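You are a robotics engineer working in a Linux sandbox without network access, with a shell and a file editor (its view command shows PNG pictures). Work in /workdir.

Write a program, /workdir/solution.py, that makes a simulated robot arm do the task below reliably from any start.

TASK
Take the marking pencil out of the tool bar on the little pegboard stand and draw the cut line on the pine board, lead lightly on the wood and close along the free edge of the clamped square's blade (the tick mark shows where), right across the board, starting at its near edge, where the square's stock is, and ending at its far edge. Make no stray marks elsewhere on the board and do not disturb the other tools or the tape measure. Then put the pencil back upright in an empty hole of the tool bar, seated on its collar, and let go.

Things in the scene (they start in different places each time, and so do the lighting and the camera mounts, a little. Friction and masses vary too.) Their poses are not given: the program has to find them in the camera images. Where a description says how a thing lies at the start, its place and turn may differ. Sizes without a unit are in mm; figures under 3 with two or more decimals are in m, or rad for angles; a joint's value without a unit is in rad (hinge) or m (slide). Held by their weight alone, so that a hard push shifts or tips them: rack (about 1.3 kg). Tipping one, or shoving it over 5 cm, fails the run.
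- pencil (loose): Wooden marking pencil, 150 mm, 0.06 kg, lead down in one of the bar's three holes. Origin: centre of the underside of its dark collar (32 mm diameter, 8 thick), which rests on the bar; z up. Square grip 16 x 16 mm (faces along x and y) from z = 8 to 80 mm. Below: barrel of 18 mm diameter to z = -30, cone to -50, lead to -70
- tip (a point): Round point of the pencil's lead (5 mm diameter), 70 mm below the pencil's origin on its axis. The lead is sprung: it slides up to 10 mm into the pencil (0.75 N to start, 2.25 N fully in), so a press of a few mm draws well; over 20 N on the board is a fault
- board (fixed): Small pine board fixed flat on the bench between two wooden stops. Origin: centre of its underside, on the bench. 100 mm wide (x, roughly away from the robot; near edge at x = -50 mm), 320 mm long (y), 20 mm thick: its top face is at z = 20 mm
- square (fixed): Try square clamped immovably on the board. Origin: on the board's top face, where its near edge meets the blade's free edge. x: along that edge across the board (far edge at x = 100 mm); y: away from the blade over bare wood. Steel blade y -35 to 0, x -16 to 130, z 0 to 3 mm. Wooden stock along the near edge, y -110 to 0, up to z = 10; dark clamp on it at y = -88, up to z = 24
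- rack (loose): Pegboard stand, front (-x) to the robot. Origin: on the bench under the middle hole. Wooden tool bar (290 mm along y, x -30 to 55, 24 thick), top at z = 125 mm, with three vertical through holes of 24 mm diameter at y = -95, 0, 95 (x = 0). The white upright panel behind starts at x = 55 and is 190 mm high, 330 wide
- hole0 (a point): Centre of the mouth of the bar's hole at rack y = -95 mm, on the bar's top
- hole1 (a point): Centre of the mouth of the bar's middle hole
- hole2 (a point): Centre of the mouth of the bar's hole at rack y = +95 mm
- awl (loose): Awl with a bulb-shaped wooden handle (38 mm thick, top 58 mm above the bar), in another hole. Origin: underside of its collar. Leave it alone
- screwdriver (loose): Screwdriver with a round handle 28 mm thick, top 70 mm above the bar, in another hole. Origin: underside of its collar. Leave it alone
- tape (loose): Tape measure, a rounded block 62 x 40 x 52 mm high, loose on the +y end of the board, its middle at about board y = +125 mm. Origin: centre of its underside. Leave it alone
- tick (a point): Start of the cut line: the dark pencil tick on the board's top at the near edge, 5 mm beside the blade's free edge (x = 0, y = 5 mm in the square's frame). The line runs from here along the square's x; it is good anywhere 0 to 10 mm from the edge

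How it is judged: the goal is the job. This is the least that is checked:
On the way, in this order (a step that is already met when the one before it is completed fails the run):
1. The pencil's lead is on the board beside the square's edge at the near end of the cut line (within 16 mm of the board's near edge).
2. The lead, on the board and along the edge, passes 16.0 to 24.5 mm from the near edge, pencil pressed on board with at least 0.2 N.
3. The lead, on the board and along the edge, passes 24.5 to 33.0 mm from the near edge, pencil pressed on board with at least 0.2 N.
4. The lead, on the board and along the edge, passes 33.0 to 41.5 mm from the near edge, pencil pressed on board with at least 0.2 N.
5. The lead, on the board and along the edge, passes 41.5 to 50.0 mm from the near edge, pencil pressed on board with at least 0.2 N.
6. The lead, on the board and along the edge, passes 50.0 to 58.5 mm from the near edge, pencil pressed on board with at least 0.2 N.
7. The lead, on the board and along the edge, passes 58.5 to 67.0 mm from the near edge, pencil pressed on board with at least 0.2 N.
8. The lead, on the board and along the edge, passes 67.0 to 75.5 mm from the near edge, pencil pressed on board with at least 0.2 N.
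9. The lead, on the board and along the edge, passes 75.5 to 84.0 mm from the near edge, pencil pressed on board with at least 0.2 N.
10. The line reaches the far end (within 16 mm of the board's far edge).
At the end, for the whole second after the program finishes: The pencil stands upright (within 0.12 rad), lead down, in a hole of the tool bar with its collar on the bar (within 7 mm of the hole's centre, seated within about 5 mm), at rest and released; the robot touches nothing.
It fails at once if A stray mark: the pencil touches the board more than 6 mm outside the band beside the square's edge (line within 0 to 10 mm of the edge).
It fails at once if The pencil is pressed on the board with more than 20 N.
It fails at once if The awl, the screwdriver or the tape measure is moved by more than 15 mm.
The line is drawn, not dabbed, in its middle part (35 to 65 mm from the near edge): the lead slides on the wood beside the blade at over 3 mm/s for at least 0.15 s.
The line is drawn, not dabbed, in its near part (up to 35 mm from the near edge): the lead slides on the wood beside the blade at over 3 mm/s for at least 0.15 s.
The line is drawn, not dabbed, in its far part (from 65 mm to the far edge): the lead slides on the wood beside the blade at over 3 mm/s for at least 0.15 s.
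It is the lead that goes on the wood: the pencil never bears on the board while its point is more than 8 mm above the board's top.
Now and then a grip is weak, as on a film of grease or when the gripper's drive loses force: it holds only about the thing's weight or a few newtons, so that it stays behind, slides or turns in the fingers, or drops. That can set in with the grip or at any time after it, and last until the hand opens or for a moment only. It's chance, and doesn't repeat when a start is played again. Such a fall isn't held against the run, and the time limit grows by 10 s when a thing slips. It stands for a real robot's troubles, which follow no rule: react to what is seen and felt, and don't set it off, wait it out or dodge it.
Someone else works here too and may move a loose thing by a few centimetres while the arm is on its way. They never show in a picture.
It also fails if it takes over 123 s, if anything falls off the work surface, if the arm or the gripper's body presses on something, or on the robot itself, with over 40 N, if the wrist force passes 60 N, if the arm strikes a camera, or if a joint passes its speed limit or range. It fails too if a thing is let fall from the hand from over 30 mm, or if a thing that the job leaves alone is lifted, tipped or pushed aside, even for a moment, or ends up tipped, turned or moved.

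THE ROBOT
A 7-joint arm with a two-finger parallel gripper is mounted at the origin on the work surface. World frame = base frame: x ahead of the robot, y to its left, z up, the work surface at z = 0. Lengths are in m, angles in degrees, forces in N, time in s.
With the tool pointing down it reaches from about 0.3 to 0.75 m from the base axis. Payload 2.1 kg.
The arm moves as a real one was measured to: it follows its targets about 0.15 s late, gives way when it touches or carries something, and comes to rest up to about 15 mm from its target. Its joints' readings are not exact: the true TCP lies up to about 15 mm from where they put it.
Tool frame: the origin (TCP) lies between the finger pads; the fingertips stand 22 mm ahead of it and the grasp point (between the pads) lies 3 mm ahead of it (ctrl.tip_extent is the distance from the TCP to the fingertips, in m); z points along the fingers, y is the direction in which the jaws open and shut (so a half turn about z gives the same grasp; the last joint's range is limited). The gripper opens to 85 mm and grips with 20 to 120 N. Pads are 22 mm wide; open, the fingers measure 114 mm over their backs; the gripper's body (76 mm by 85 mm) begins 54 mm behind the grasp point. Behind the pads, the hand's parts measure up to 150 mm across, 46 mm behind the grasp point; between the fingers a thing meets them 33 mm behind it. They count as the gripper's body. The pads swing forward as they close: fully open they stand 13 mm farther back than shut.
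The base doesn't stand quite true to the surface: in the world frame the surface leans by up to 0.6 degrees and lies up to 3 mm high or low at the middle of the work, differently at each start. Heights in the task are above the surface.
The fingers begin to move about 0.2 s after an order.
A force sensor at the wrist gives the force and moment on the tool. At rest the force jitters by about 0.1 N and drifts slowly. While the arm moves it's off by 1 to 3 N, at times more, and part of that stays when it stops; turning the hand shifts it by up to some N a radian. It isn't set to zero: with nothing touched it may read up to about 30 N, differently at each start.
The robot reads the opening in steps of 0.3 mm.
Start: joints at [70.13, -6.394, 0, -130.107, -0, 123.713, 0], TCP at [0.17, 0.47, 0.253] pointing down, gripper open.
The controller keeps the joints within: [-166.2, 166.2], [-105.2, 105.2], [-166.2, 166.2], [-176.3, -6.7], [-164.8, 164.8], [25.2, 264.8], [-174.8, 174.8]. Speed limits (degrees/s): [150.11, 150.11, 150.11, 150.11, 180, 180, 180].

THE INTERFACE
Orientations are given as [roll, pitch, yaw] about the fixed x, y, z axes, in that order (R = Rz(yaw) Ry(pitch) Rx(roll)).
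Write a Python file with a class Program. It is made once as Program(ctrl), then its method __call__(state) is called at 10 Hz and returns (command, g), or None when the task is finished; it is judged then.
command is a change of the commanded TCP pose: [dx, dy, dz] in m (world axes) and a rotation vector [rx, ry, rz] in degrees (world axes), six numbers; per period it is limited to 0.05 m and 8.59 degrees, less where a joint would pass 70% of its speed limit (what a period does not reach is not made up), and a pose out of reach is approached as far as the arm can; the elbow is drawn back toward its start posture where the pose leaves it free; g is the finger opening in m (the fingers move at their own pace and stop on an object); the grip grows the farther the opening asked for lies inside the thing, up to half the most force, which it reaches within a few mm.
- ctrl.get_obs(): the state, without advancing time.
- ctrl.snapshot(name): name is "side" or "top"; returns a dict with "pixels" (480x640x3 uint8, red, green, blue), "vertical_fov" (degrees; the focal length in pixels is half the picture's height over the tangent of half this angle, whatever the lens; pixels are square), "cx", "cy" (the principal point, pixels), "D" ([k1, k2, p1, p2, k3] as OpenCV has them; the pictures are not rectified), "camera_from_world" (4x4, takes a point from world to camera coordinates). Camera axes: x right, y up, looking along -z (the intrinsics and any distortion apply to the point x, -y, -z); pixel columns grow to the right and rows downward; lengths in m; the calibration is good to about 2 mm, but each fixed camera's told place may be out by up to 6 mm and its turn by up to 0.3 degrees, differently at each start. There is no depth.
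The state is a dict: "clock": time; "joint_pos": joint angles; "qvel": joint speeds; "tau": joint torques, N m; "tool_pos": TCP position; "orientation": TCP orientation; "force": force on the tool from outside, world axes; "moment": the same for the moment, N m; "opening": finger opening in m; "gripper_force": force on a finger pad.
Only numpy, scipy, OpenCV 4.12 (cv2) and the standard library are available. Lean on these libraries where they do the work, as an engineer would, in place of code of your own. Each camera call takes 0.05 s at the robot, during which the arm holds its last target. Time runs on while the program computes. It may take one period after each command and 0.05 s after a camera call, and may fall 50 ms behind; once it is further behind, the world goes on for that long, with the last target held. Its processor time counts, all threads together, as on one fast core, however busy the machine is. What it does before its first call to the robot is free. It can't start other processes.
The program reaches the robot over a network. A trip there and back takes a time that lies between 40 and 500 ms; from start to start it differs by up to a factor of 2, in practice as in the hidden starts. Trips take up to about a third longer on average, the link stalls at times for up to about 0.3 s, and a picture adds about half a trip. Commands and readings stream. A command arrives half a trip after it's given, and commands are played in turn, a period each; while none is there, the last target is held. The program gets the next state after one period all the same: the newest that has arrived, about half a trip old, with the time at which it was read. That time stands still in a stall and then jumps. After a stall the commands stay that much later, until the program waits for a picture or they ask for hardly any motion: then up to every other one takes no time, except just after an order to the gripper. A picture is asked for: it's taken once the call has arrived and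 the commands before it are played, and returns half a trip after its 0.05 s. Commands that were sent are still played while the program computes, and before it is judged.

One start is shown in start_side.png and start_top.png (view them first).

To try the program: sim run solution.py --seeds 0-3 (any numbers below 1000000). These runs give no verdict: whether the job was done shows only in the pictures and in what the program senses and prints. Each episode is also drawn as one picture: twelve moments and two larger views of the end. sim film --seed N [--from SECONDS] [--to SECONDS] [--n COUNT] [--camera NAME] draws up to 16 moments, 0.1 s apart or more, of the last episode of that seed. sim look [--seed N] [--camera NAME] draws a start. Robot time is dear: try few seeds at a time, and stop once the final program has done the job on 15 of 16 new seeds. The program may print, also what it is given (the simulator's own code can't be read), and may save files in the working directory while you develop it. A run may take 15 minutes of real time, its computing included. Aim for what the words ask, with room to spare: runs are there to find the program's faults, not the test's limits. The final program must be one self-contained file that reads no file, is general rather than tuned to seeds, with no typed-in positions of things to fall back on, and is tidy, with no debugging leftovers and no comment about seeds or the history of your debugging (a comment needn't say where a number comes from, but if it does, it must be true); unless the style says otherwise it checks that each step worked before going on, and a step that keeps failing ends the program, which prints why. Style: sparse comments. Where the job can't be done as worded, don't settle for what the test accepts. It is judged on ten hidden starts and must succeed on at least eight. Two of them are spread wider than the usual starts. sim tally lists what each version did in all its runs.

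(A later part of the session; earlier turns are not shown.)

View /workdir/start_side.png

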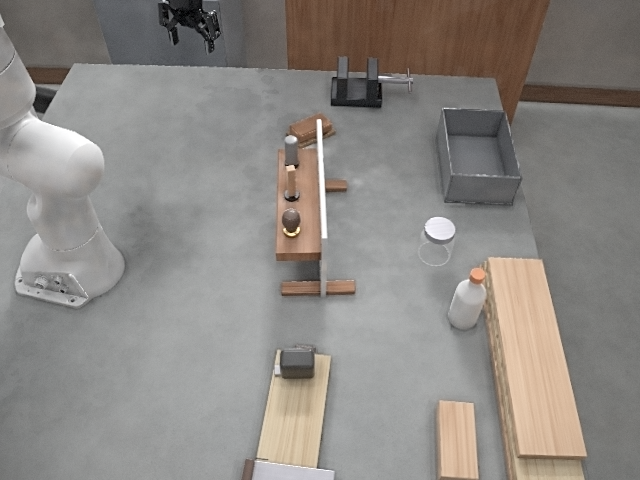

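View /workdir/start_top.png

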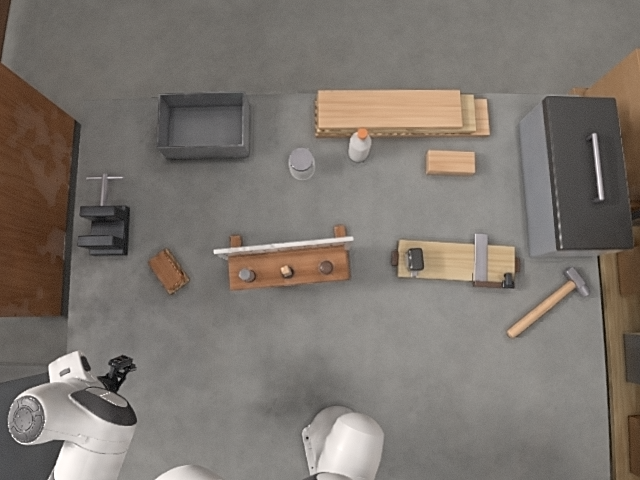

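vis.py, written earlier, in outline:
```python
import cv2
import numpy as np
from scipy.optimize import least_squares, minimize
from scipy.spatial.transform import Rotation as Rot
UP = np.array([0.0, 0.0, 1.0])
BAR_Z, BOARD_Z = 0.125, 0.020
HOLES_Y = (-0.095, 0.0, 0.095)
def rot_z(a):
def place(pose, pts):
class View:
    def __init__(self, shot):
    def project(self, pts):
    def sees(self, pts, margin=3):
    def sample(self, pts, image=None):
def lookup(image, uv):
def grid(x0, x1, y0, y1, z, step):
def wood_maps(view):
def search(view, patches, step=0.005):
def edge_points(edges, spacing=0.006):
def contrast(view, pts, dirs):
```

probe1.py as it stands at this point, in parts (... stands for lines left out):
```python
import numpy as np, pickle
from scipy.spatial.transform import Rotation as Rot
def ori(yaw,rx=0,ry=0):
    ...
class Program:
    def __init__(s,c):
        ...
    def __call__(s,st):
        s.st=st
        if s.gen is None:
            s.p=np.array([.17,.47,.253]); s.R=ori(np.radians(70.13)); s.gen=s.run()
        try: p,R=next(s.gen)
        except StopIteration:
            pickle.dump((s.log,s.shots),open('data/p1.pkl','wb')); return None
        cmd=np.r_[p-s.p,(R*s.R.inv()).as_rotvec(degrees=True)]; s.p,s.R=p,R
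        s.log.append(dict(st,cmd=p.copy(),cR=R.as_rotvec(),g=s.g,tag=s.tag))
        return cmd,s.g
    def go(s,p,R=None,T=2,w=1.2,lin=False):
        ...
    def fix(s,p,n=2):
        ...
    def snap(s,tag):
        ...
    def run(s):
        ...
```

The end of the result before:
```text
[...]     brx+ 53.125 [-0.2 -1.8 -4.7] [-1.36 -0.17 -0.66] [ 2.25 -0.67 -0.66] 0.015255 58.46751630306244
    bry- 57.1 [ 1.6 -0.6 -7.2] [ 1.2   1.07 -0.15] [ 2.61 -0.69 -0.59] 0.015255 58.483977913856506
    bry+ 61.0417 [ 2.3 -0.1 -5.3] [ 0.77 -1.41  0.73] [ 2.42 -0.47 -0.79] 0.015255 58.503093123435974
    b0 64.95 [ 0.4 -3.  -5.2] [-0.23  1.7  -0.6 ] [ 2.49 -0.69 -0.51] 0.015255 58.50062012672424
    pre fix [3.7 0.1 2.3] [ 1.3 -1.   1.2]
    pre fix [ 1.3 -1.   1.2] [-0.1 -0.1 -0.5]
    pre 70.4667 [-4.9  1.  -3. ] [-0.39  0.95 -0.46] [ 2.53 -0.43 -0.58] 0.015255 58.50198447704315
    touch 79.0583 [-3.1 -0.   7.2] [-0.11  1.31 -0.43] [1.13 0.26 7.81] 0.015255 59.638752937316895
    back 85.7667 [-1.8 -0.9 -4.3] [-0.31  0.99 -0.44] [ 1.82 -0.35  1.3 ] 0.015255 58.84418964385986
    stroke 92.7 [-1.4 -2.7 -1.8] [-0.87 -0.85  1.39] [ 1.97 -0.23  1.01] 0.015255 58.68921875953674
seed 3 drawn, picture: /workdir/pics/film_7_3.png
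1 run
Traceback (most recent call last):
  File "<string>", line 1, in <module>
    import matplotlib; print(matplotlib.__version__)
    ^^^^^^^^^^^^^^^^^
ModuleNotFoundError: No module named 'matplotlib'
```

```bash
cd /workdir; cat > z2.py <<'E'
from vis import *
import pickle
log,shots=pickle.load(open('data/p1.pkl','rb'))
for n in('side','top'):
    T=[]
    for s in shots[1:]:
        v=View(s[n]); st=s['st']; R=Rot.from_euler('xyz',st['orientation'],degrees=True)
        c=v.project(st['tool_pos']+R.apply([0,0,.05])); w=h=130 if n=='side' else 100; S=390/w
        im=cv2.resize(cv2.getRectSubPix(v.rgb,(w,h),tuple(c)),(390,390),interpolation=cv2.INTER_CUBIC)[...,::-1].copy()
        for z in(.022,.132):
            q=(v.project(st['tool_pos']+R.apply([0,0,z]))-c+(w-1)/2+.5)*S-.5; cv2.circle(im,tuple(np.round(q).astype(int)),2,(0,255,0),-1)
        cv2.putText(im,s['tag'],(5,20),0,.7,(0,0,255),2); T.append(im)
    while len(T)%5: T.append(T[0]*0)
    cv2.imwrite(f'm_{n}.png',np.vstack([np.hstack(T[i:i+5]) for i in range(0,len(T),5)]))
np.set_printoptions(precision=2,suppress=True,linewidth=200)
for i,l in enumerate(log):
    if l['tag'] in('touch','back','stroke','steps','close') and i%2==0: print(l['tag'],round(l['clock'],2),l['cmd']*1e3,(l['tool_pos']-l['cmd'])*1e3,l['force'],l['moment'],l['orientation'],round(l['opening']*1e3,1))
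E
python3 z2.py
```

View /workdir/m_side.png

View /workdir/m_top.png

```text
close 30.89 [551.81 156.37 189.17] [-4.83 -1.54 -1.48] [ 2.67 -0.35  0.34] [ 0.05 -0.06 -0.  ] [179.49   0.43   7.21] 60.0
close 31.12 [551.81 156.37 189.17] [-4.83 -1.54 -1.48] [ 2.46 -0.33  0.22] [ 0.03 -0.06 -0.  ] [179.49   0.43   7.21] 60.0
close 31.32 [551.81 156.37 189.17] [-4.81 -1.53 -1.47] [ 2.55 -0.35  0.12] [ 0.03 -0.06 -0.01] [179.49   0.43   7.21] 51.9
close 31.52 [551.81 156.37 189.17] [-4.81 -1.54 -1.46] [ 2.6  -0.41  0.34] [ 0.01 -0.07 -0.01] [179.49   0.43   7.21] 21.7
close 31.73 [551.81 156.37 189.17] [-4.31 -2.12 -1.31] [ 2.73 -0.73  0.48] [-0.04 -0.06  0.01] [179.47   0.4    7.18] 15.3
close 31.92 [551.81 156.37 189.17] [-4.36 -1.96 -1.31] [ 2.6  -0.89  0.36] [-0.09 -0.09 -0.  ] [179.48   0.4    7.19] 15.3
close 32.11 [551.81 156.37 189.17] [-4.36 -1.95 -1.31] [ 2.68 -1.03  0.57] [-0.1  -0.09 -0.  ] [179.48   0.4    7.19] 15.3
close 32.31 [551.81 156.37 189.17] [-4.36 -1.96 -1.31] [ 2.5  -0.95  0.51] [-0.11 -0.08 -0.01] [179.48   0.4    7.19] 15.3
close 32.52 [551.81 156.37 189.17] [-4.36 -1.96 -1.31] [ 2.43 -0.91  0.48] [-0.11 -0.1   0.01] [179.48   0.4    7.19] 15.3
close 32.73 [551.81 156.37 189.17] [-4.36 -1.95 -1.31] [ 2.47 -0.98  0.51] [-0.11 -0.09  0.  ] [179.48   0.4    7.19] 15.3
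close 32.92 [551.81 156.37 189.17] [-4.36 -1.96 -1.31] [ 2.48 -0.97  0.58] [-0.11 -0.08  0.01] [179.48   0.4    7.19] 15.3
touch 70.47 [ 529.55 -335.07  174.94] [-4.91  0.97 -2.43] [ 2.53 -0.43 -0.58] [ 0.02 -0.06  0.01] [179.47   0.88  -8.69] 15.3
touch 71.37 [ 529.55 -335.07  173.74] [-4.9   1.   -1.24] [ 2.37 -0.46 -0.61] [ 0.04 -0.06  0.01] [179.48   0.88  -8.69] 15.3
touch 71.57 [ 529.55 -335.07  172.54] [-4.9   1.   -0.04] [ 2.39 -0.49 -0.66] [ 0.03 -0.06  0.01] [179.48   0.88  -8.69] 15.3
touch 71.77 [ 529.55 -335.07  171.34] [-5.    1.07  0.69] [ 2.14 -0.4  -0.5 ] [ 0.02 -0.05  0.01] [179.5    0.92  -8.69] 15.3
touch 71.79 [ 529.55 -335.07  170.14] [-5.03  1.09  1.74] [ 2.35 -0.36 -0.89] [ 0.03 -0.05  0.01] [179.51   0.93  -8.69] 15.3
touch 72.13 [ 529.55 -335.07  168.94] [-5.51  1.39  0.79] [ 2.32 -0.82 -0.6 ] [ 0.02 -0.06 -0.01] [179.59   1.11  -8.69] 15.3
touch 72.37 [ 529.55 -335.07  167.74] [-5.61  1.45  1.4 ] [ 2.52 -0.5  -0.37] [ 0.02 -0.06  0.01] [179.61   1.15  -8.69] 15.3
touch 72.55 [ 529.55 -335.07  166.54] [-5.53  1.4   1.46] [ 2.54 -0.24 -0.16] [ 0.02 -0.07 -0.  ] [179.62   1.17  -8.69] 15.3
touch 72.76 [ 529.55 -335.07  165.34] [-5.38  1.31  1.3 ] [ 2.24 -0.4  -0.34] [ 0.02 -0.06  0.01] [179.63   1.18  -8.69] 15.3
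touch 72.97 [ 529.55 -335.07  164.14] [-5.24  1.23  1.35] [ 2.25 -0.46 -0.49] [ 0.02 -0.06 -0.01] [179.63   1.19  -8.69] 15.3
touch 73.16 [ 529.55 -335.07  162.94] [-5.12  1.16  1.45] [ 2.43 -0.84 -0.64] [ 0.02 -0.07  0.01] [179.64   1.2   -8.68] 15.3
touch 73.37 [ 529.55 -335.07  161.74] [-4.98  1.07  1.41] [ 2.47 -0.82 -0.65] [ 0.02 -0.06 -0.01] [179.64   1.21  -8.68] 15.3
touch 73.55 [ 529.55 -335.07  160.54] [-4.87  1.    1.54] [ 2.58 -0.72 -0.56] [ 0.02 -0.07 -0.01] [179.65   1.21  -8.68] 15.3
touch 73.77 [ 529.55 -335.07  159.34] [-4.73  0.92  1.48] [ 2.44 -0.51 -0.57] [ 0.01 -0.07  0.01] [179.65   1.22  -8.68] 15.3
touch 73.95 [ 529.55 -335.07  158.14] [-4.62  0.85  1.61] [ 2.51 -0.59 -0.58] [ 0.03 -0.07  0.01] [179.66   1.23  -8.68] 15.3
touch 74.16 [ 529.55 -335.07  156.94] [-4.49  0.77  1.59] [ 2.52 -0.06 -0.54] [ 0.02 -0.07  0.  ] [179.66   1.24  -8.68] 15.3
touch 74.36 [ 529.55 -335.07  155.74] [-4.38  0.69  1.62] [ 2.75 -0.36 -0.18] [ 0.02 -0.07  0.01] [179.67   1.25  -8.68] 15.3
touch 74.53 [ 529.55 -335.07  154.54] [-4.27  0.63  1.79] [ 2.45 -0.53 -0.49] [ 0.02 -0.07  0.01] [179.67   1.25  -8.68] 15.3
touch 74.77 [ 529.55 -335.07  153.34] [-4.13  0.54  1.63] [ 2.57 -0.75 -0.46] [ 0.02 -0.07  0.  ] [179.68   1.26  -8.68] 15.3
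touch 74.97 [ 529.55 -335.07  152.14] [-4.06  0.51  2.29] [ 2.06 -0.22  0.56] [ 0.06 -0.01 -0.  ] [179.68   1.26  -8.67] 15.3
touch 75.17 [ 529.55 -335.07  150.94] [-4.03  0.49  2.88] [ 2.19 -0.38  0.5 ] [ 0.07 -0.01  0.01] [179.68   1.27  -8.67] 15.3
touch 75.34 [ 529.55 -335.07  149.74] [-3.93  0.45  2.94] [ 2.34 -0.32  0.73] [0.07 0.01 0.01] [179.69   1.28  -8.67] 15.3
touch 75.57 [ 529.55 -335.07  148.54] [-3.82  0.39  3.02] [ 2.22 -0.56  0.79] [0.09 0.01 0.  ] [179.69   1.29  -8.67] 15.3
touch 75.77 [ 529.55 -335.07  147.34] [-3.73  0.34  3.24] [ 1.78 -0.3   1.02] [ 0.1   0.02 -0.01] [179.7    1.3   -8.67] 15.3
touch 75.96 [ 529.55 -335.07  146.14] [-3.64  0.3   3.43] [ 1.86 -0.38  1.22] [0.1  0.03 0.01] [179.7    1.31  -8.67] 15.3
touch 76.16 [ 529.55 -335.07  144.94] [-3.54  0.25  3.62] [2.37 0.   1.3 ] [0.12 0.03 0.  ] [179.7    1.31  -8.66] 15.3
touch 76.37 [ 529.55 -335.07  143.74] [-3.44  0.2   3.76] [ 2.27 -0.23  1.34] [0.13 0.05 0.  ] [179.71   1.32  -8.66] 15.3
touch 76.57 [ 529.55 -335.07  142.54] [-3.34  0.13  3.94] [ 2.09 -0.    1.74] [0.14 0.04 0.01] [179.71   1.32  -8.66] 15.3
touch 76.76 [ 529.55 -335.07  141.34] [-3.26  0.1   4.15] [2.04 0.01 1.84] [0.16 0.06 0.  ] [179.71   1.33  -8.66] 15.3
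touch 76.97 [ 529.55 -335.07  140.14] [-3.17  0.05  4.29] [ 2.21 -0.19  1.9 ] [0.16 0.07 0.01] [179.72   1.34  -8.66] 15.3
touch 77.17 [ 529.55 -335.07  138.94] [-3.09 -0.02  5.32] [1.97 0.09 2.98] [0.19 0.12 0.01] [179.71   1.32  -8.66] 15.3
touch 77.37 [ 529.55 -335.07  137.74] [-3.06 -0.03  6.41] [1.69 0.02 4.16] [0.24 0.18 0.01] [179.71   1.32  -8.66] 15.3
touch 77.57 [ 529.55 -335.07  136.54] [-3.05 -0.03  7.5 ] [1.5  0.09 5.23] [0.28 0.24 0.01] [179.71   1.31  -8.66] 15.3
touch 77.77 [ 529.55 -335.07  136.54] [-3.06 -0.03  7.39] [1.44 0.12 6.26] [0.32 0.3  0.01] [179.7    1.3   -8.66] 15.3
touch 77.96 [ 529.55 -335.07  136.54] [-3.05 -0.02  7.3 ] [1.23 0.07 7.18] [0.37 0.37 0.01] [179.7    1.29  -8.66] 15.3
touch 78.17 [ 529.55 -335.07  136.54] [-3.05 -0.02  7.24] [1.04 0.34 7.83] [0.39 0.4  0.01] [179.7    1.28  -8.66] 15.3
touch 78.37 [ 529.55 -335.07  136.54] [-3.05 -0.02  7.24] [1.09 0.4  7.87] [0.39 0.4  0.01] [179.7    1.28  -8.66] 15.3
touch 78.57 [ 529.55 -335.07  136.54] [-3.06 -0.03  7.24] [1.14 0.24 7.77] [0.38 0.38 0.01] [179.7    1.28  -8.66] 15.3
touch 78.77 [ 529.55 -335.07  136.54] [-3.05 -0.03  7.24] [1.12 0.19 7.79] [0.39 0.4  0.01] [179.7    1.28  -8.66] 15.3
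touch 78.95 [ 529.55 -335.07  136.54] [-3.05 -0.03  7.24] [0.95 0.35 7.72] [0.4  0.39 0.  ] [179.7    1.28  -8.66] 15.3
back 79.87 [ 529.55 -335.07  138.76] [-3.05 -0.02  5.02] [1.18 0.35 7.77] [0.38 0.39 0.  ] [179.7    1.28  -8.66] 15.3
back 80.07 [ 529.55 -335.07  139.54] [-3.05 -0.02  4.24] [1.12 0.31 7.79] [0.38 0.4  0.  ] [179.7    1.28  -8.66] 15.3
back 80.26 [ 529.55 -335.07  139.54] [-3.04 -0.03  4.25] [1.01 0.35 7.72] [0.39 0.41 0.01] [179.7    1.27  -8.66] 15.3
back 80.47 [ 529.55 -335.07  139.54] [-3.03 -0.03  4.25] [1.05 0.2  7.72] [0.41 0.42 0.  ] [179.7    1.27  -8.66] 15.3
back 80.67 [ 529.55 -335.07  139.54] [-3.03 -0.03  4.25] [0.97 0.38 7.72] [0.41 0.41 0.01] [179.7    1.27  -8.66] 15.3
back 80.87 [ 529.55 -335.07  139.54] [-3.03 -0.03  4.25] [0.99 0.29 7.65] [0.4  0.42 0.01] [179.7    1.27  -8.66] 15.3
back 81.07 [ 529.55 -335.07  141.76] [-3.03 -0.03  2.03] [0.95 0.39 7.7 ] [0.4  0.42 0.02] [179.7    1.27  -8.66] 15.3
back 81.27 [ 529.55 -335.07  142.54] [-3.03 -0.03  1.25] [0.84 0.29 7.77] [0.4  0.42 0.02] [179.7    1.27  -8.66] 15.3
back 81.47 [ 529.55 -335.07  142.54] [-3.01 -0.04  1.27] [0.94 0.41 7.38] [0.41 0.44 0.01] [179.69   1.27  -8.66] 15.3
back 81.65 [ 529.55 -335.07  142.54] [-2.92 -0.13  1.36] [1.13 0.23 6.35] [0.33 0.33 0.02] [179.68   1.24  -8.66] 15.3
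back 81.88 [ 529.55 -335.07  142.54] [-2.88 -0.16  1.38] [1.18 0.22 6.12] [0.32 0.33 0.  ] [179.68   1.23  -8.66] 15.3
back 82.05 [ 529.55 -335.07  142.54] [-2.88 -0.16  1.38] [1.27 0.29 6.11] [0.31 0.32 0.01] [179.68   1.23  -8.66] 15.3
back 82.28 [ 529.55 -335.07  144.76] [-2.88 -0.16 -0.84] [1.24 0.27 6.27] [0.31 0.31 0.01] [179.68   1.23  -8.66] 15.3
back 82.46 [ 529.55 -335.07  145.54] [-2.88 -0.16 -1.62] [1.2  0.18 6.24] [0.32 0.32 0.02] [179.68   1.23  -8.66] 15.3
back 82.66 [ 529.55 -335.07  145.54] [-2.85 -0.18 -1.5 ] [ 1.28 -0.21  4.95] [0.24 0.27 0.  ] [179.67   1.22  -8.66] 15.3
back 82.88 [ 529.55 -335.07  145.54] [-2.8  -0.24 -1.42] [ 1.67 -0.18  4.34] [0.21 0.2  0.01] [179.67   1.2   -8.66] 15.3
back 83.08 [ 529.55 -335.07  145.54] [-2.8  -0.24 -1.42] [ 1.47 -0.11  4.16] [ 0.22  0.19 -0.  ] [179.67   1.2   -8.66] 15.3
back 83.17 [ 529.55 -335.07  145.54] [-2.8  -0.24 -1.42] [ 1.59 -0.13  4.14] [0.22 0.2  0.01] [179.67   1.2   -8.66] 15.3
back 83.47 [ 529.55 -335.07  147.76] [-2.8  -0.24 -3.65] [ 1.52 -0.18  4.2 ] [0.22 0.2  0.01] [179.67   1.2   -8.66] 15.3
back 83.66 [ 529.55 -335.07  148.54] [-2.8  -0.24 -4.42] [ 1.52 -0.19  4.39] [0.22 0.2  0.01] [179.67   1.2   -8.66] 15.3
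back 83.87 [ 529.55 -335.07  148.54] [-2.76 -0.27 -4.27] [ 1.62 -0.16  2.6 ] [0.16 0.13 0.01] [179.66   1.19  -8.66] 15.3
back 83.89 [ 529.55 -335.07  148.54] [-2.75 -0.27 -4.23] [ 1.7  -0.32  2.33] [0.14 0.13 0.01] [179.66   1.19  -8.66] 15.3
back 84.25 [ 529.55 -335.07  148.54] [-2.73 -0.3  -4.15] [ 1.87 -0.35  1.75] [0.1  0.07 0.  ] [179.66   1.18  -8.66] 15.3
back 84.47 [ 529.55 -335.07  148.54] [-2.73 -0.3  -4.15] [ 2.   -0.26  1.67] [0.11 0.06 0.01] [179.66   1.18  -8.66] 15.3
back 84.67 [ 529.55 -335.07  150.76] [-2.73 -0.3  -6.37] [ 1.83 -0.36  1.75] [0.11 0.06 0.01] [179.66   1.18  -8.66] 15.3
back 84.87 [ 529.55 -335.07  151.54] [-2.73 -0.3  -7.15] [ 1.82 -0.36  1.91] [0.11 0.06 0.  ] [179.66   1.18  -8.66] 15.3
back 85.07 [ 529.55 -335.07  151.54] [-2.51 -0.43 -6.68] [ 1.77 -0.48  1.69] [0.13 0.11 0.  ] [179.64   1.14  -8.66] 15.3
back 85.28 [ 529.55 -335.07  151.54] [-1.9  -0.82 -4.61] [ 1.87 -0.01  1.51] [0.11 0.07 0.  ] [179.56   0.96  -8.67] 15.3
back 85.47 [ 529.55 -335.07  151.54] [-1.83 -0.86 -4.34] [ 1.85 -0.31  1.21] [0.07 0.05 0.02] [179.55   0.93  -8.67] 15.3
back 85.67 [ 529.55 -335.07  151.54] [-1.83 -0.86 -4.34] [ 1.82 -0.39  1.37] [0.08 0.06 0.01] [179.55   0.93  -8.67] 15.3
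stroke 86.61 [ 532.72 -335.53  151.54] [-5.   -0.4  -4.34] [ 1.97 -0.44  1.29] [0.09 0.05 0.01] [179.55   0.93  -8.67] 15.3
stroke 86.79 [ 535.88 -335.99  151.54] [-8.17  0.05 -4.34] [ 1.91 -0.23  1.4 ] [ 0.09  0.04 -0.  ] [179.55   0.93  -8.67] 15.3
stroke 87.01 [ 539.05 -336.45  151.54] [-10.52   0.59  -3.72] [ 1.88 -0.4   1.13] [0.03 0.12 0.01] [179.53   0.85  -8.63] 15.3
stroke 87.19 [ 542.22 -336.9   151.54] [-11.7    1.21  -2.19] [ 2.06 -0.53  1.38] [0.03 0.1  0.01] [179.49   0.65  -8.53] 15.3
stroke 87.4 [ 545.39 -337.36  151.54] [-12.62   1.82  -0.67] [ 1.89 -0.58  0.99] [0.05 0.09 0.  ] [179.44   0.43  -8.42] 15.3
stroke 87.61 [ 548.55 -337.82  151.54] [-12.55   1.79  -0.71] [ 1.81 -0.49  1.08] [0.06 0.09 0.01] [179.41   0.26  -8.31] 15.3
stroke 87.79 [ 551.72 -338.28  151.54] [-12.32   1.41  -1.1 ] [ 2.04 -0.06  0.78] [0.07 0.11 0.01] [179.38   0.1   -8.23] 15.3
stroke 88.01 [ 554.89 -338.73  151.54] [-11.49   0.86  -1.15] [ 1.76 -0.19  0.75] [0.09 0.12 0.01] [179.33  -0.12  -8.12] 15.3
stroke 88.21 [ 558.05 -339.19  151.54] [-11.04   0.44  -1.23] [ 2.08 -0.73  0.67] [0.08 0.12 0.  ] [179.29  -0.31  -8.03] 15.3
stroke 88.35 [ 561.22 -339.65  151.54] [-11.62   0.27  -1.32] [ 1.85 -0.22  0.91] [ 0.07  0.13 -0.  ] [179.26  -0.45  -7.97] 15.3
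stroke 88.58 [ 564.39 -340.11  151.54] [-10.67  -0.27  -1.44] [ 1.86 -0.51  0.96] [0.07 0.14 0.  ] [179.21  -0.68  -7.87] 15.3
stroke 88.81 [ 567.56 -340.56  151.54] [-10.42  -0.73  -1.66] [ 1.95 -0.24  0.7 ] [0.08 0.14 0.01] [179.17  -0.87  -7.79] 15.3
stroke 89.0 [ 570.72 -341.02  151.54] [-10.49  -0.91  -1.53] [ 2.   -0.07  1.03] [0.07 0.13 0.01] [179.15  -1.    -7.71] 15.3
stroke 89.21 [ 573.89 -341.48  151.54] [-10.37  -1.06  -1.55] [ 1.57 -0.51  1.02] [0.06 0.12 0.01] [179.18  -1.03  -7.62] 15.3
stroke 89.41 [ 577.06 -341.94  151.54] [-10.36  -1.08  -1.56] [ 1.88 -0.34  1.03] [0.06 0.12 0.01] [179.18  -1.03  -7.51] 15.3
stroke 89.61 [ 580.22 -342.39  151.54] [-10.38  -1.1   -1.54] [ 2.04 -0.37  1.13] [0.05 0.14 0.01] [179.19  -1.03  -7.41] 15.3
stroke 89.81 [ 583.39 -342.85  151.54] [-10.41  -1.13  -1.54] [ 1.87 -0.3   0.93] [ 0.06  0.14 -0.01] [179.19  -1.03  -7.31] 15.3
stroke 90.0 [ 586.56 -343.31  151.54] [-10.56  -1.14  -1.53] [ 1.79 -0.27  1.13] [ 0.05  0.14 -0.  ] [179.2   -1.03  -7.22] 15.3
stroke 90.21 [ 589.73 -343.77  151.54] [-10.46  -1.19  -1.52] [ 1.55 -0.4   0.68] [0.06 0.13 0.  ] [179.2   -1.02  -7.11] 15.3
stroke 90.39 [ 592.89 -344.23  151.54] [-10.75  -1.17  -1.52] [ 1.76 -0.61  1.29] [0.05 0.14 0.01] [179.2   -1.02  -7.02] 15.3
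stroke 90.61 [ 596.06 -344.68  151.54] [-10.51  -1.25  -1.51] [ 1.99 -0.53  1.49] [0.05 0.14 0.01] [179.2   -1.02  -6.92] 15.3
stroke 90.8 [ 599.23 -345.14  151.54] [-10.67  -1.26  -1.5 ] [ 2.2  -0.55  1.12] [0.06 0.14 0.  ] [179.21  -1.01  -6.85] 15.3
stroke 91.01 [ 602.39 -345.6   151.54] [-10.53  -1.26  -1.5 ] [ 1.39 -0.17  1.08] [0.06 0.14 0.01] [179.21  -1.01  -6.83] 15.3
stroke 91.21 [ 605.56 -346.06  151.54] [-10.53  -1.25  -1.49] [ 1.93 -0.84  1.06] [0.05 0.14 0.01] [179.22  -1.01  -6.83] 15.3
stroke 91.41 [ 608.73 -346.51  151.54] [-10.53  -1.24  -1.48] [ 1.75 -0.2   1.15] [0.06 0.15 0.01] [179.22  -1.01  -6.83] 15.3
stroke 91.58 [ 608.73 -346.51  151.54] [-7.9  -1.62 -1.48] [ 2.05 -0.45  1.13] [0.06 0.13 0.  ] [179.22  -1.    -6.83] 15.3
stroke 91.8 [ 608.73 -346.51  151.54] [-4.34 -2.12 -1.47] [2.24 0.01 1.09] [0.06 0.14 0.  ] [179.23  -1.    -6.83] 15.3
stroke 92.01 [ 608.73 -346.51  151.54] [-1.74 -2.55 -1.68] [ 2.01 -0.45  1.2 ] [0.08 0.11 0.01] [179.24  -0.99  -6.83] 15.3
stroke 92.21 [ 608.73 -346.51  151.54] [-1.41 -2.71 -1.84] [ 1.79 -0.4   1.24] [0.09 0.09 0.01] [179.25  -0.97  -6.83] 15.3
stroke 92.4 [ 608.73 -346.51  151.54] [-1.4  -2.72 -1.75] [ 2.05 -0.12  1.03] [0.09 0.09 0.01] [179.25  -0.96  -6.83] 15.3
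stroke 92.6 [ 608.73 -346.51  151.54] [-1.4  -2.72 -1.75] [ 1.87 -0.24  1.05] [0.1  0.09 0.  ] [179.25  -0.96  -6.83] 15.3
steps 93.57 [ 608.73 -346.51  154.66] [-1.4  -2.72 -4.87] [ 1.77 -0.3   1.09] [0.1  0.1  0.01] [179.25  -0.96  -6.83] 15.3
steps 93.76 [ 608.73 -346.51  162.1 ] [ -1.4   -2.72 -12.31] [ 1.92 -0.28  1.08] [0.09 0.09 0.01] [179.25  -0.96  -6.83] 15.3
steps 93.87 [ 608.73 -346.51  170.98] [ -1.35  -2.75 -21.04] [ 1.95 -0.22  0.83] [0.11 0.11 0.01] [179.25  -0.96  -6.83] 15.3
steps 94.16 [ 608.73 -346.51  178.42] [  0.39  -3.75 -23.57] [2.09 0.17 0.54] [0.07 0.07 0.01] [179.23  -0.98  -6.83] 15.3
steps 94.37 [ 608.73 -346.51  181.54] [  2.13  -4.66 -21.47] [ 2.42 -0.61 -0.72] [ 0.04 -0.01 -0.  ] [179.23  -0.98  -6.83] 15.3
steps 94.57 [ 608.73 -346.51  181.54] [  3.51  -5.44 -14.06] [ 2.28 -0.25 -0.78] [ 0.03 -0.02 -0.01] [179.23  -0.97  -6.83] 15.3
steps 94.74 [ 608.73 -346.51  181.54] [ 3.38 -5.39 -8.21] [ 2.53 -0.4  -0.61] [ 0.03 -0.01  0.01] [179.23  -0.94  -6.83] 15.3
steps 94.97 [ 608.73 -346.51  181.54] [ 2.95 -5.12 -6.95] [ 2.35 -0.54 -0.62] [ 0.03 -0.    0.01] [179.26  -0.87  -6.83] 15.3
steps 95.17 [ 608.73 -346.51  181.54] [ 2.9  -5.09 -6.97] [ 2.25 -0.63 -0.51] [ 0.04 -0.    0.01] [179.27  -0.85  -6.83] 15.3
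steps 95.36 [ 608.73 -346.51  181.54] [ 2.9  -5.08 -6.98] [ 2.53 -0.58 -0.7 ] [ 0.03 -0.02  0.  ] [179.27  -0.85  -6.83] 15.3
steps 95.56 [ 608.73 -346.51  181.54] [ 2.9  -5.08 -6.97] [ 2.22 -0.41 -0.69] [0.03 0.   0.01] [179.27  -0.85  -6.83] 15.3
steps 95.77 [ 608.9  -345.33  181.54] [ 2.73 -6.26 -6.98] [ 2.32 -0.52 -0.57] [ 0.04 -0.   -0.01] [179.27  -0.85  -6.83] 15.3
steps 95.96 [ 609.07 -344.14  181.54] [ 2.56 -7.45 -6.97] [ 2.22 -0.51 -0.63] [ 0.03 -0.01  0.  ] [179.27  -0.85  -6.83] 15.3
steps 96.17 [ 609.24 -342.95  181.54] [ 2.62 -8.21 -6.97] [ 2.43 -0.66 -0.51] [ 0.03 -0.01  0.  ] [179.27  -0.85  -6.81] 15.3
steps 96.37 [ 609.41 -341.76  181.54] [ 3.11 -8.15 -7.  ] [ 2.29 -0.4  -0.54] [ 0.03 -0.02  0.01] [179.27  -0.84  -6.79] 15.3
steps 96.53 [ 609.59 -340.57  181.54] [ 3.36 -8.51 -7.01] [ 2.21 -0.76 -0.5 ] [ 0.03 -0.    0.  ] [179.28  -0.84  -6.79] 15.3
steps 96.77 [ 609.76 -339.39  181.54] [ 3.75 -8.59 -7.03] [ 2.22 -0.66 -0.35] [ 0.03 -0.01 -0.  ] [179.28  -0.82  -6.8 ] 15.3
steps 96.95 [ 609.93 -338.2   181.54] [ 4.06 -8.82 -7.05] [ 2.52 -0.86 -0.42] [ 0.03 -0.02 -0.01] [179.29  -0.82  -6.8 ] 15.3
steps 97.17 [ 610.1  -337.01  181.54] [ 4.44 -8.93 -7.07] [ 2.26 -0.63 -0.36] [ 0.02 -0.01 -0.  ] [179.3   -0.81  -6.8 ] 15.3
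steps 97.37 [ 610.27 -335.82  181.54] [ 4.77 -9.1  -7.09] [ 2.25 -0.8  -0.61] [ 0.02 -0.01 -0.  ] [179.3  -0.8  -6.8] 15.3
steps 97.56 [ 610.44 -334.64  181.54] [ 5.09 -9.32 -7.11] [ 2.44 -0.32 -0.63] [ 0.03 -0.02  0.  ] [179.31  -0.79  -6.8 ] 15.3
steps 97.76 [ 610.44 -334.64  181.54] [ 5.6  -8.31 -7.12] [ 2.5  -0.73 -0.56] [ 0.03 -0.01 -0.  ] [179.31  -0.78  -6.81] 15.3
steps 97.96 [ 610.44 -334.64  181.54] [ 6.11 -7.29 -7.14] [ 2.69 -0.33 -0.37] [ 0.02 -0.02  0.  ] [179.32  -0.77  -6.81] 15.3
steps 98.17 [ 610.36 -335.23  181.54] [ 6.5  -6.09 -7.15] [ 2.41 -0.61 -0.75] [ 0.04 -0.02 -0.  ] [179.32  -0.76  -6.81] 15.3
steps 98.37 [ 610.19 -336.42  181.54] [ 6.67 -4.9  -7.15] [ 2.52 -0.55 -0.67] [ 0.03 -0.01 -0.  ] [179.32  -0.76  -6.81] 15.3
steps 98.53 [ 610.01 -337.61  181.54] [ 6.84 -3.71 -7.15] [ 2.65 -0.56 -0.6 ] [ 0.03 -0.02  0.  ] [179.32  -0.76  -6.81] 15.3
steps 98.74 [ 609.84 -338.79  181.54] [ 7.01 -2.53 -7.15] [ 2.63 -0.57 -0.79] [ 0.03 -0.01  0.  ] [179.32  -0.76  -6.81] 15.3
steps 98.97 [ 609.67 -339.98  181.54] [ 7.18 -1.34 -7.15] [ 2.64 -0.55 -0.82] [ 0.03 -0.01  0.  ] [179.32  -0.76  -6.81] 15.3
steps 99.16 [ 609.5  -341.17  181.54] [ 7.03 -0.74 -7.15] [ 2.58 -0.08 -0.8 ] [ 0.04 -0.02  0.01] [179.3   -0.76  -6.86] 15.3
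steps 99.37 [ 609.33 -342.36  181.54] [ 6.51 -0.79 -7.15] [ 2.37 -0.25 -0.51] [0.04 0.   0.  ] [179.29  -0.75  -6.97] 15.3
steps 99.55 [ 609.16 -343.54  181.54] [ 6.21 -0.46 -7.15] [ 2.41 -0.29 -0.4 ] [ 0.03 -0.01  0.01] [179.28  -0.75  -7.05] 15.3
steps 99.76 [ 608.99 -344.73  181.54] [ 5.82 -0.27 -7.15] [ 2.5  -0.34 -0.58] [ 0.02 -0.01 -0.01] [179.27  -0.74  -7.14] 15.3
steps 99.96 [ 608.81 -345.92  181.54] [ 5.44 -0.07 -7.15] [ 2.49 -0.47 -0.65] [ 0.03 -0.02  0.  ] [179.27  -0.74  -7.23] 15.3
steps 100.17 [ 608.73 -346.51  181.54] [ 4.96 -0.48 -7.15] [ 2.33 -0.41 -0.56] [ 0.03 -0.01  0.  ] [179.26  -0.74  -7.32] 15.3
steps 100.35 [ 608.73 -346.51  181.54] [ 4.45 -1.36 -7.16] [ 2.27 -0.38 -0.56] [ 0.04 -0.   -0.  ] [179.25  -0.74  -7.4 ] 15.3
steps 100.55 [ 608.73 -346.51  181.54] [ 3.93 -2.28 -7.15] [ 2.32 -0.27 -0.64] [ 0.02 -0.01  0.  ] [179.25  -0.73  -7.48] 15.3
steps 100.77 [ 607.54 -346.34  181.54] [ 5.02 -2.63 -7.15] [ 2.27 -0.18 -0.74] [ 0.03 -0.01  0.01] [179.25  -0.73  -7.5 ] 15.3
steps 100.97 [ 606.35 -346.17  181.54] [ 6.21 -2.8  -7.16] [ 2.21 -0.27 -0.65] [ 0.04 -0.01  0.01] [179.25  -0.73  -7.5 ] 15.3
steps 101.16 [ 605.16 -346.    181.54] [ 7.39 -2.99 -7.15] [ 2.39 -0.27 -0.59] [ 0.04 -0.01 -0.  ] [179.25  -0.73  -7.5 ] 15.3
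steps 101.37 [ 603.98 -345.83  181.54] [ 8.37 -3.52 -7.15] [ 2.52 -0.25 -0.66] [ 0.02 -0.02  0.01] [179.25  -0.73  -7.54] 15.3
steps 101.56 [ 602.79 -345.66  181.54] [ 9.33 -4.09 -7.15] [ 2.42 -0.16 -0.8 ] [ 0.04 -0.01  0.01] [179.25  -0.73  -7.57] 15.3
steps 101.76 [ 601.6  -345.48  181.54] [10.33 -4.59 -7.15] [ 2.31 -0.26 -0.51] [ 0.03 -0.01 -0.  ] [179.25  -0.73  -7.6 ] 15.3
steps 101.96 [ 600.41 -345.31  181.54] [11.26 -5.1  -7.14] [ 2.59 -0.35 -0.38] [ 0.05 -0.01  0.  ] [179.25  -0.72  -7.64] 15.3
steps 102.17 [ 599.23 -345.14  181.54] [11.91 -5.49 -7.02] [ 2.66 -0.43 -0.72] [ 0.03 -0.02  0.02] [179.27  -0.69  -7.68] 15.3
steps 102.37 [ 598.04 -344.97  181.54] [11.79 -5.4  -7.05] [ 2.3  -0.13 -0.62] [ 0.03 -0.02  0.01] [179.3   -0.61  -7.71] 15.3
steps 102.57 [ 596.85 -344.8   181.54] [11.49 -5.22 -6.92] [ 2.57 -0.35 -0.36] [ 0.04 -0.02  0.01] [179.33  -0.52  -7.75] 15.3
steps 102.76 [ 596.85 -344.8   181.54] [10.05 -4.88 -6.86] [ 2.72 -0.34 -0.72] [ 0.03 -0.02 -0.01] [179.37  -0.43  -7.78] 15.3
steps 102.96 [ 596.85 -344.8   181.54] [ 8.57 -4.53 -6.82] [ 2.62 -0.47 -0.73] [ 0.03 -0.02  0.  ] [179.41  -0.34  -7.81] 15.3
steps 103.15 [ 597.45 -344.88  181.54] [ 6.98 -4.18 -6.68] [ 2.64 -0.37 -0.65] [ 0.03 -0.02  0.01] [179.43  -0.28  -7.84] 15.3
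steps 103.37 [ 598.63 -345.05  181.54] [ 5.64 -3.92 -6.64] [ 2.59 -0.3  -0.76] [ 0.02 -0.02  0.  ] [179.43  -0.28  -7.84] 15.3
steps 103.54 [ 599.82 -345.23  181.54] [ 4.44 -3.73 -6.67] [ 2.63 -0.24 -0.8 ] [ 0.02 -0.03 -0.  ] [179.43  -0.27  -7.84] 15.3
steps 103.77 [ 601.01 -345.4   181.54] [ 3.25 -3.56 -6.67] [ 2.62 -0.26 -0.74] [ 0.02 -0.03 -0.  ] [179.43  -0.27  -7.84] 15.3
steps 103.96 [ 602.2  -345.57  181.54] [ 2.06 -3.39 -6.67] [ 2.56 -0.24 -0.71] [ 0.04 -0.03  0.  ] [179.43  -0.27  -7.84] 15.3
steps 104.15 [ 603.38 -345.74  181.54] [ 0.88 -3.22 -6.67] [ 2.68 -0.29 -0.73] [ 0.03 -0.02  0.02] [179.43  -0.27  -7.84] 15.3
steps 104.37 [ 604.57 -345.91  181.54] [-0.32 -3.05 -6.67] [ 2.5  -0.35 -0.62] [ 0.02 -0.04  0.  ] [179.43  -0.27  -7.84] 15.3
steps 104.57 [ 605.76 -346.08  181.54] [-1.5  -2.88 -6.67] [ 2.73 -0.39 -0.66] [ 0.02 -0.04  0.  ] [179.43  -0.27  -7.84] 15.3
steps 104.77 [ 606.95 -346.26  181.54] [-2.61 -2.75 -6.57] [ 2.64 -0.39 -0.65] [ 0.02 -0.02  0.  ] [179.43  -0.28  -7.84] 15.3
steps 104.95 [ 608.13 -346.43  181.54] [-3.31 -2.78 -5.93] [ 2.54 -0.19 -0.7 ] [ 0.02 -0.02  0.02] [179.4   -0.36  -7.83] 15.3
steps 105.17 [ 608.73 -346.51  181.54] [-3.1  -2.55 -5.18] [ 2.63 -0.33 -0.54] [ 0.03 -0.03  0.  ] [179.36  -0.44  -7.79] 15.3
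steps 105.37 [ 608.73 -346.51  181.54] [-2.42 -2.45 -4.52] [ 2.4  -0.44 -0.72] [ 0.03 -0.02  0.01] [179.33  -0.52  -7.75] 15.3
steps 105.57 [ 608.73 -346.51  181.54] [-1.79 -2.39 -3.9 ] [ 2.62 -0.46 -0.82] [ 0.03 -0.02  0.01] [179.3   -0.59  -7.72] 15.3
```

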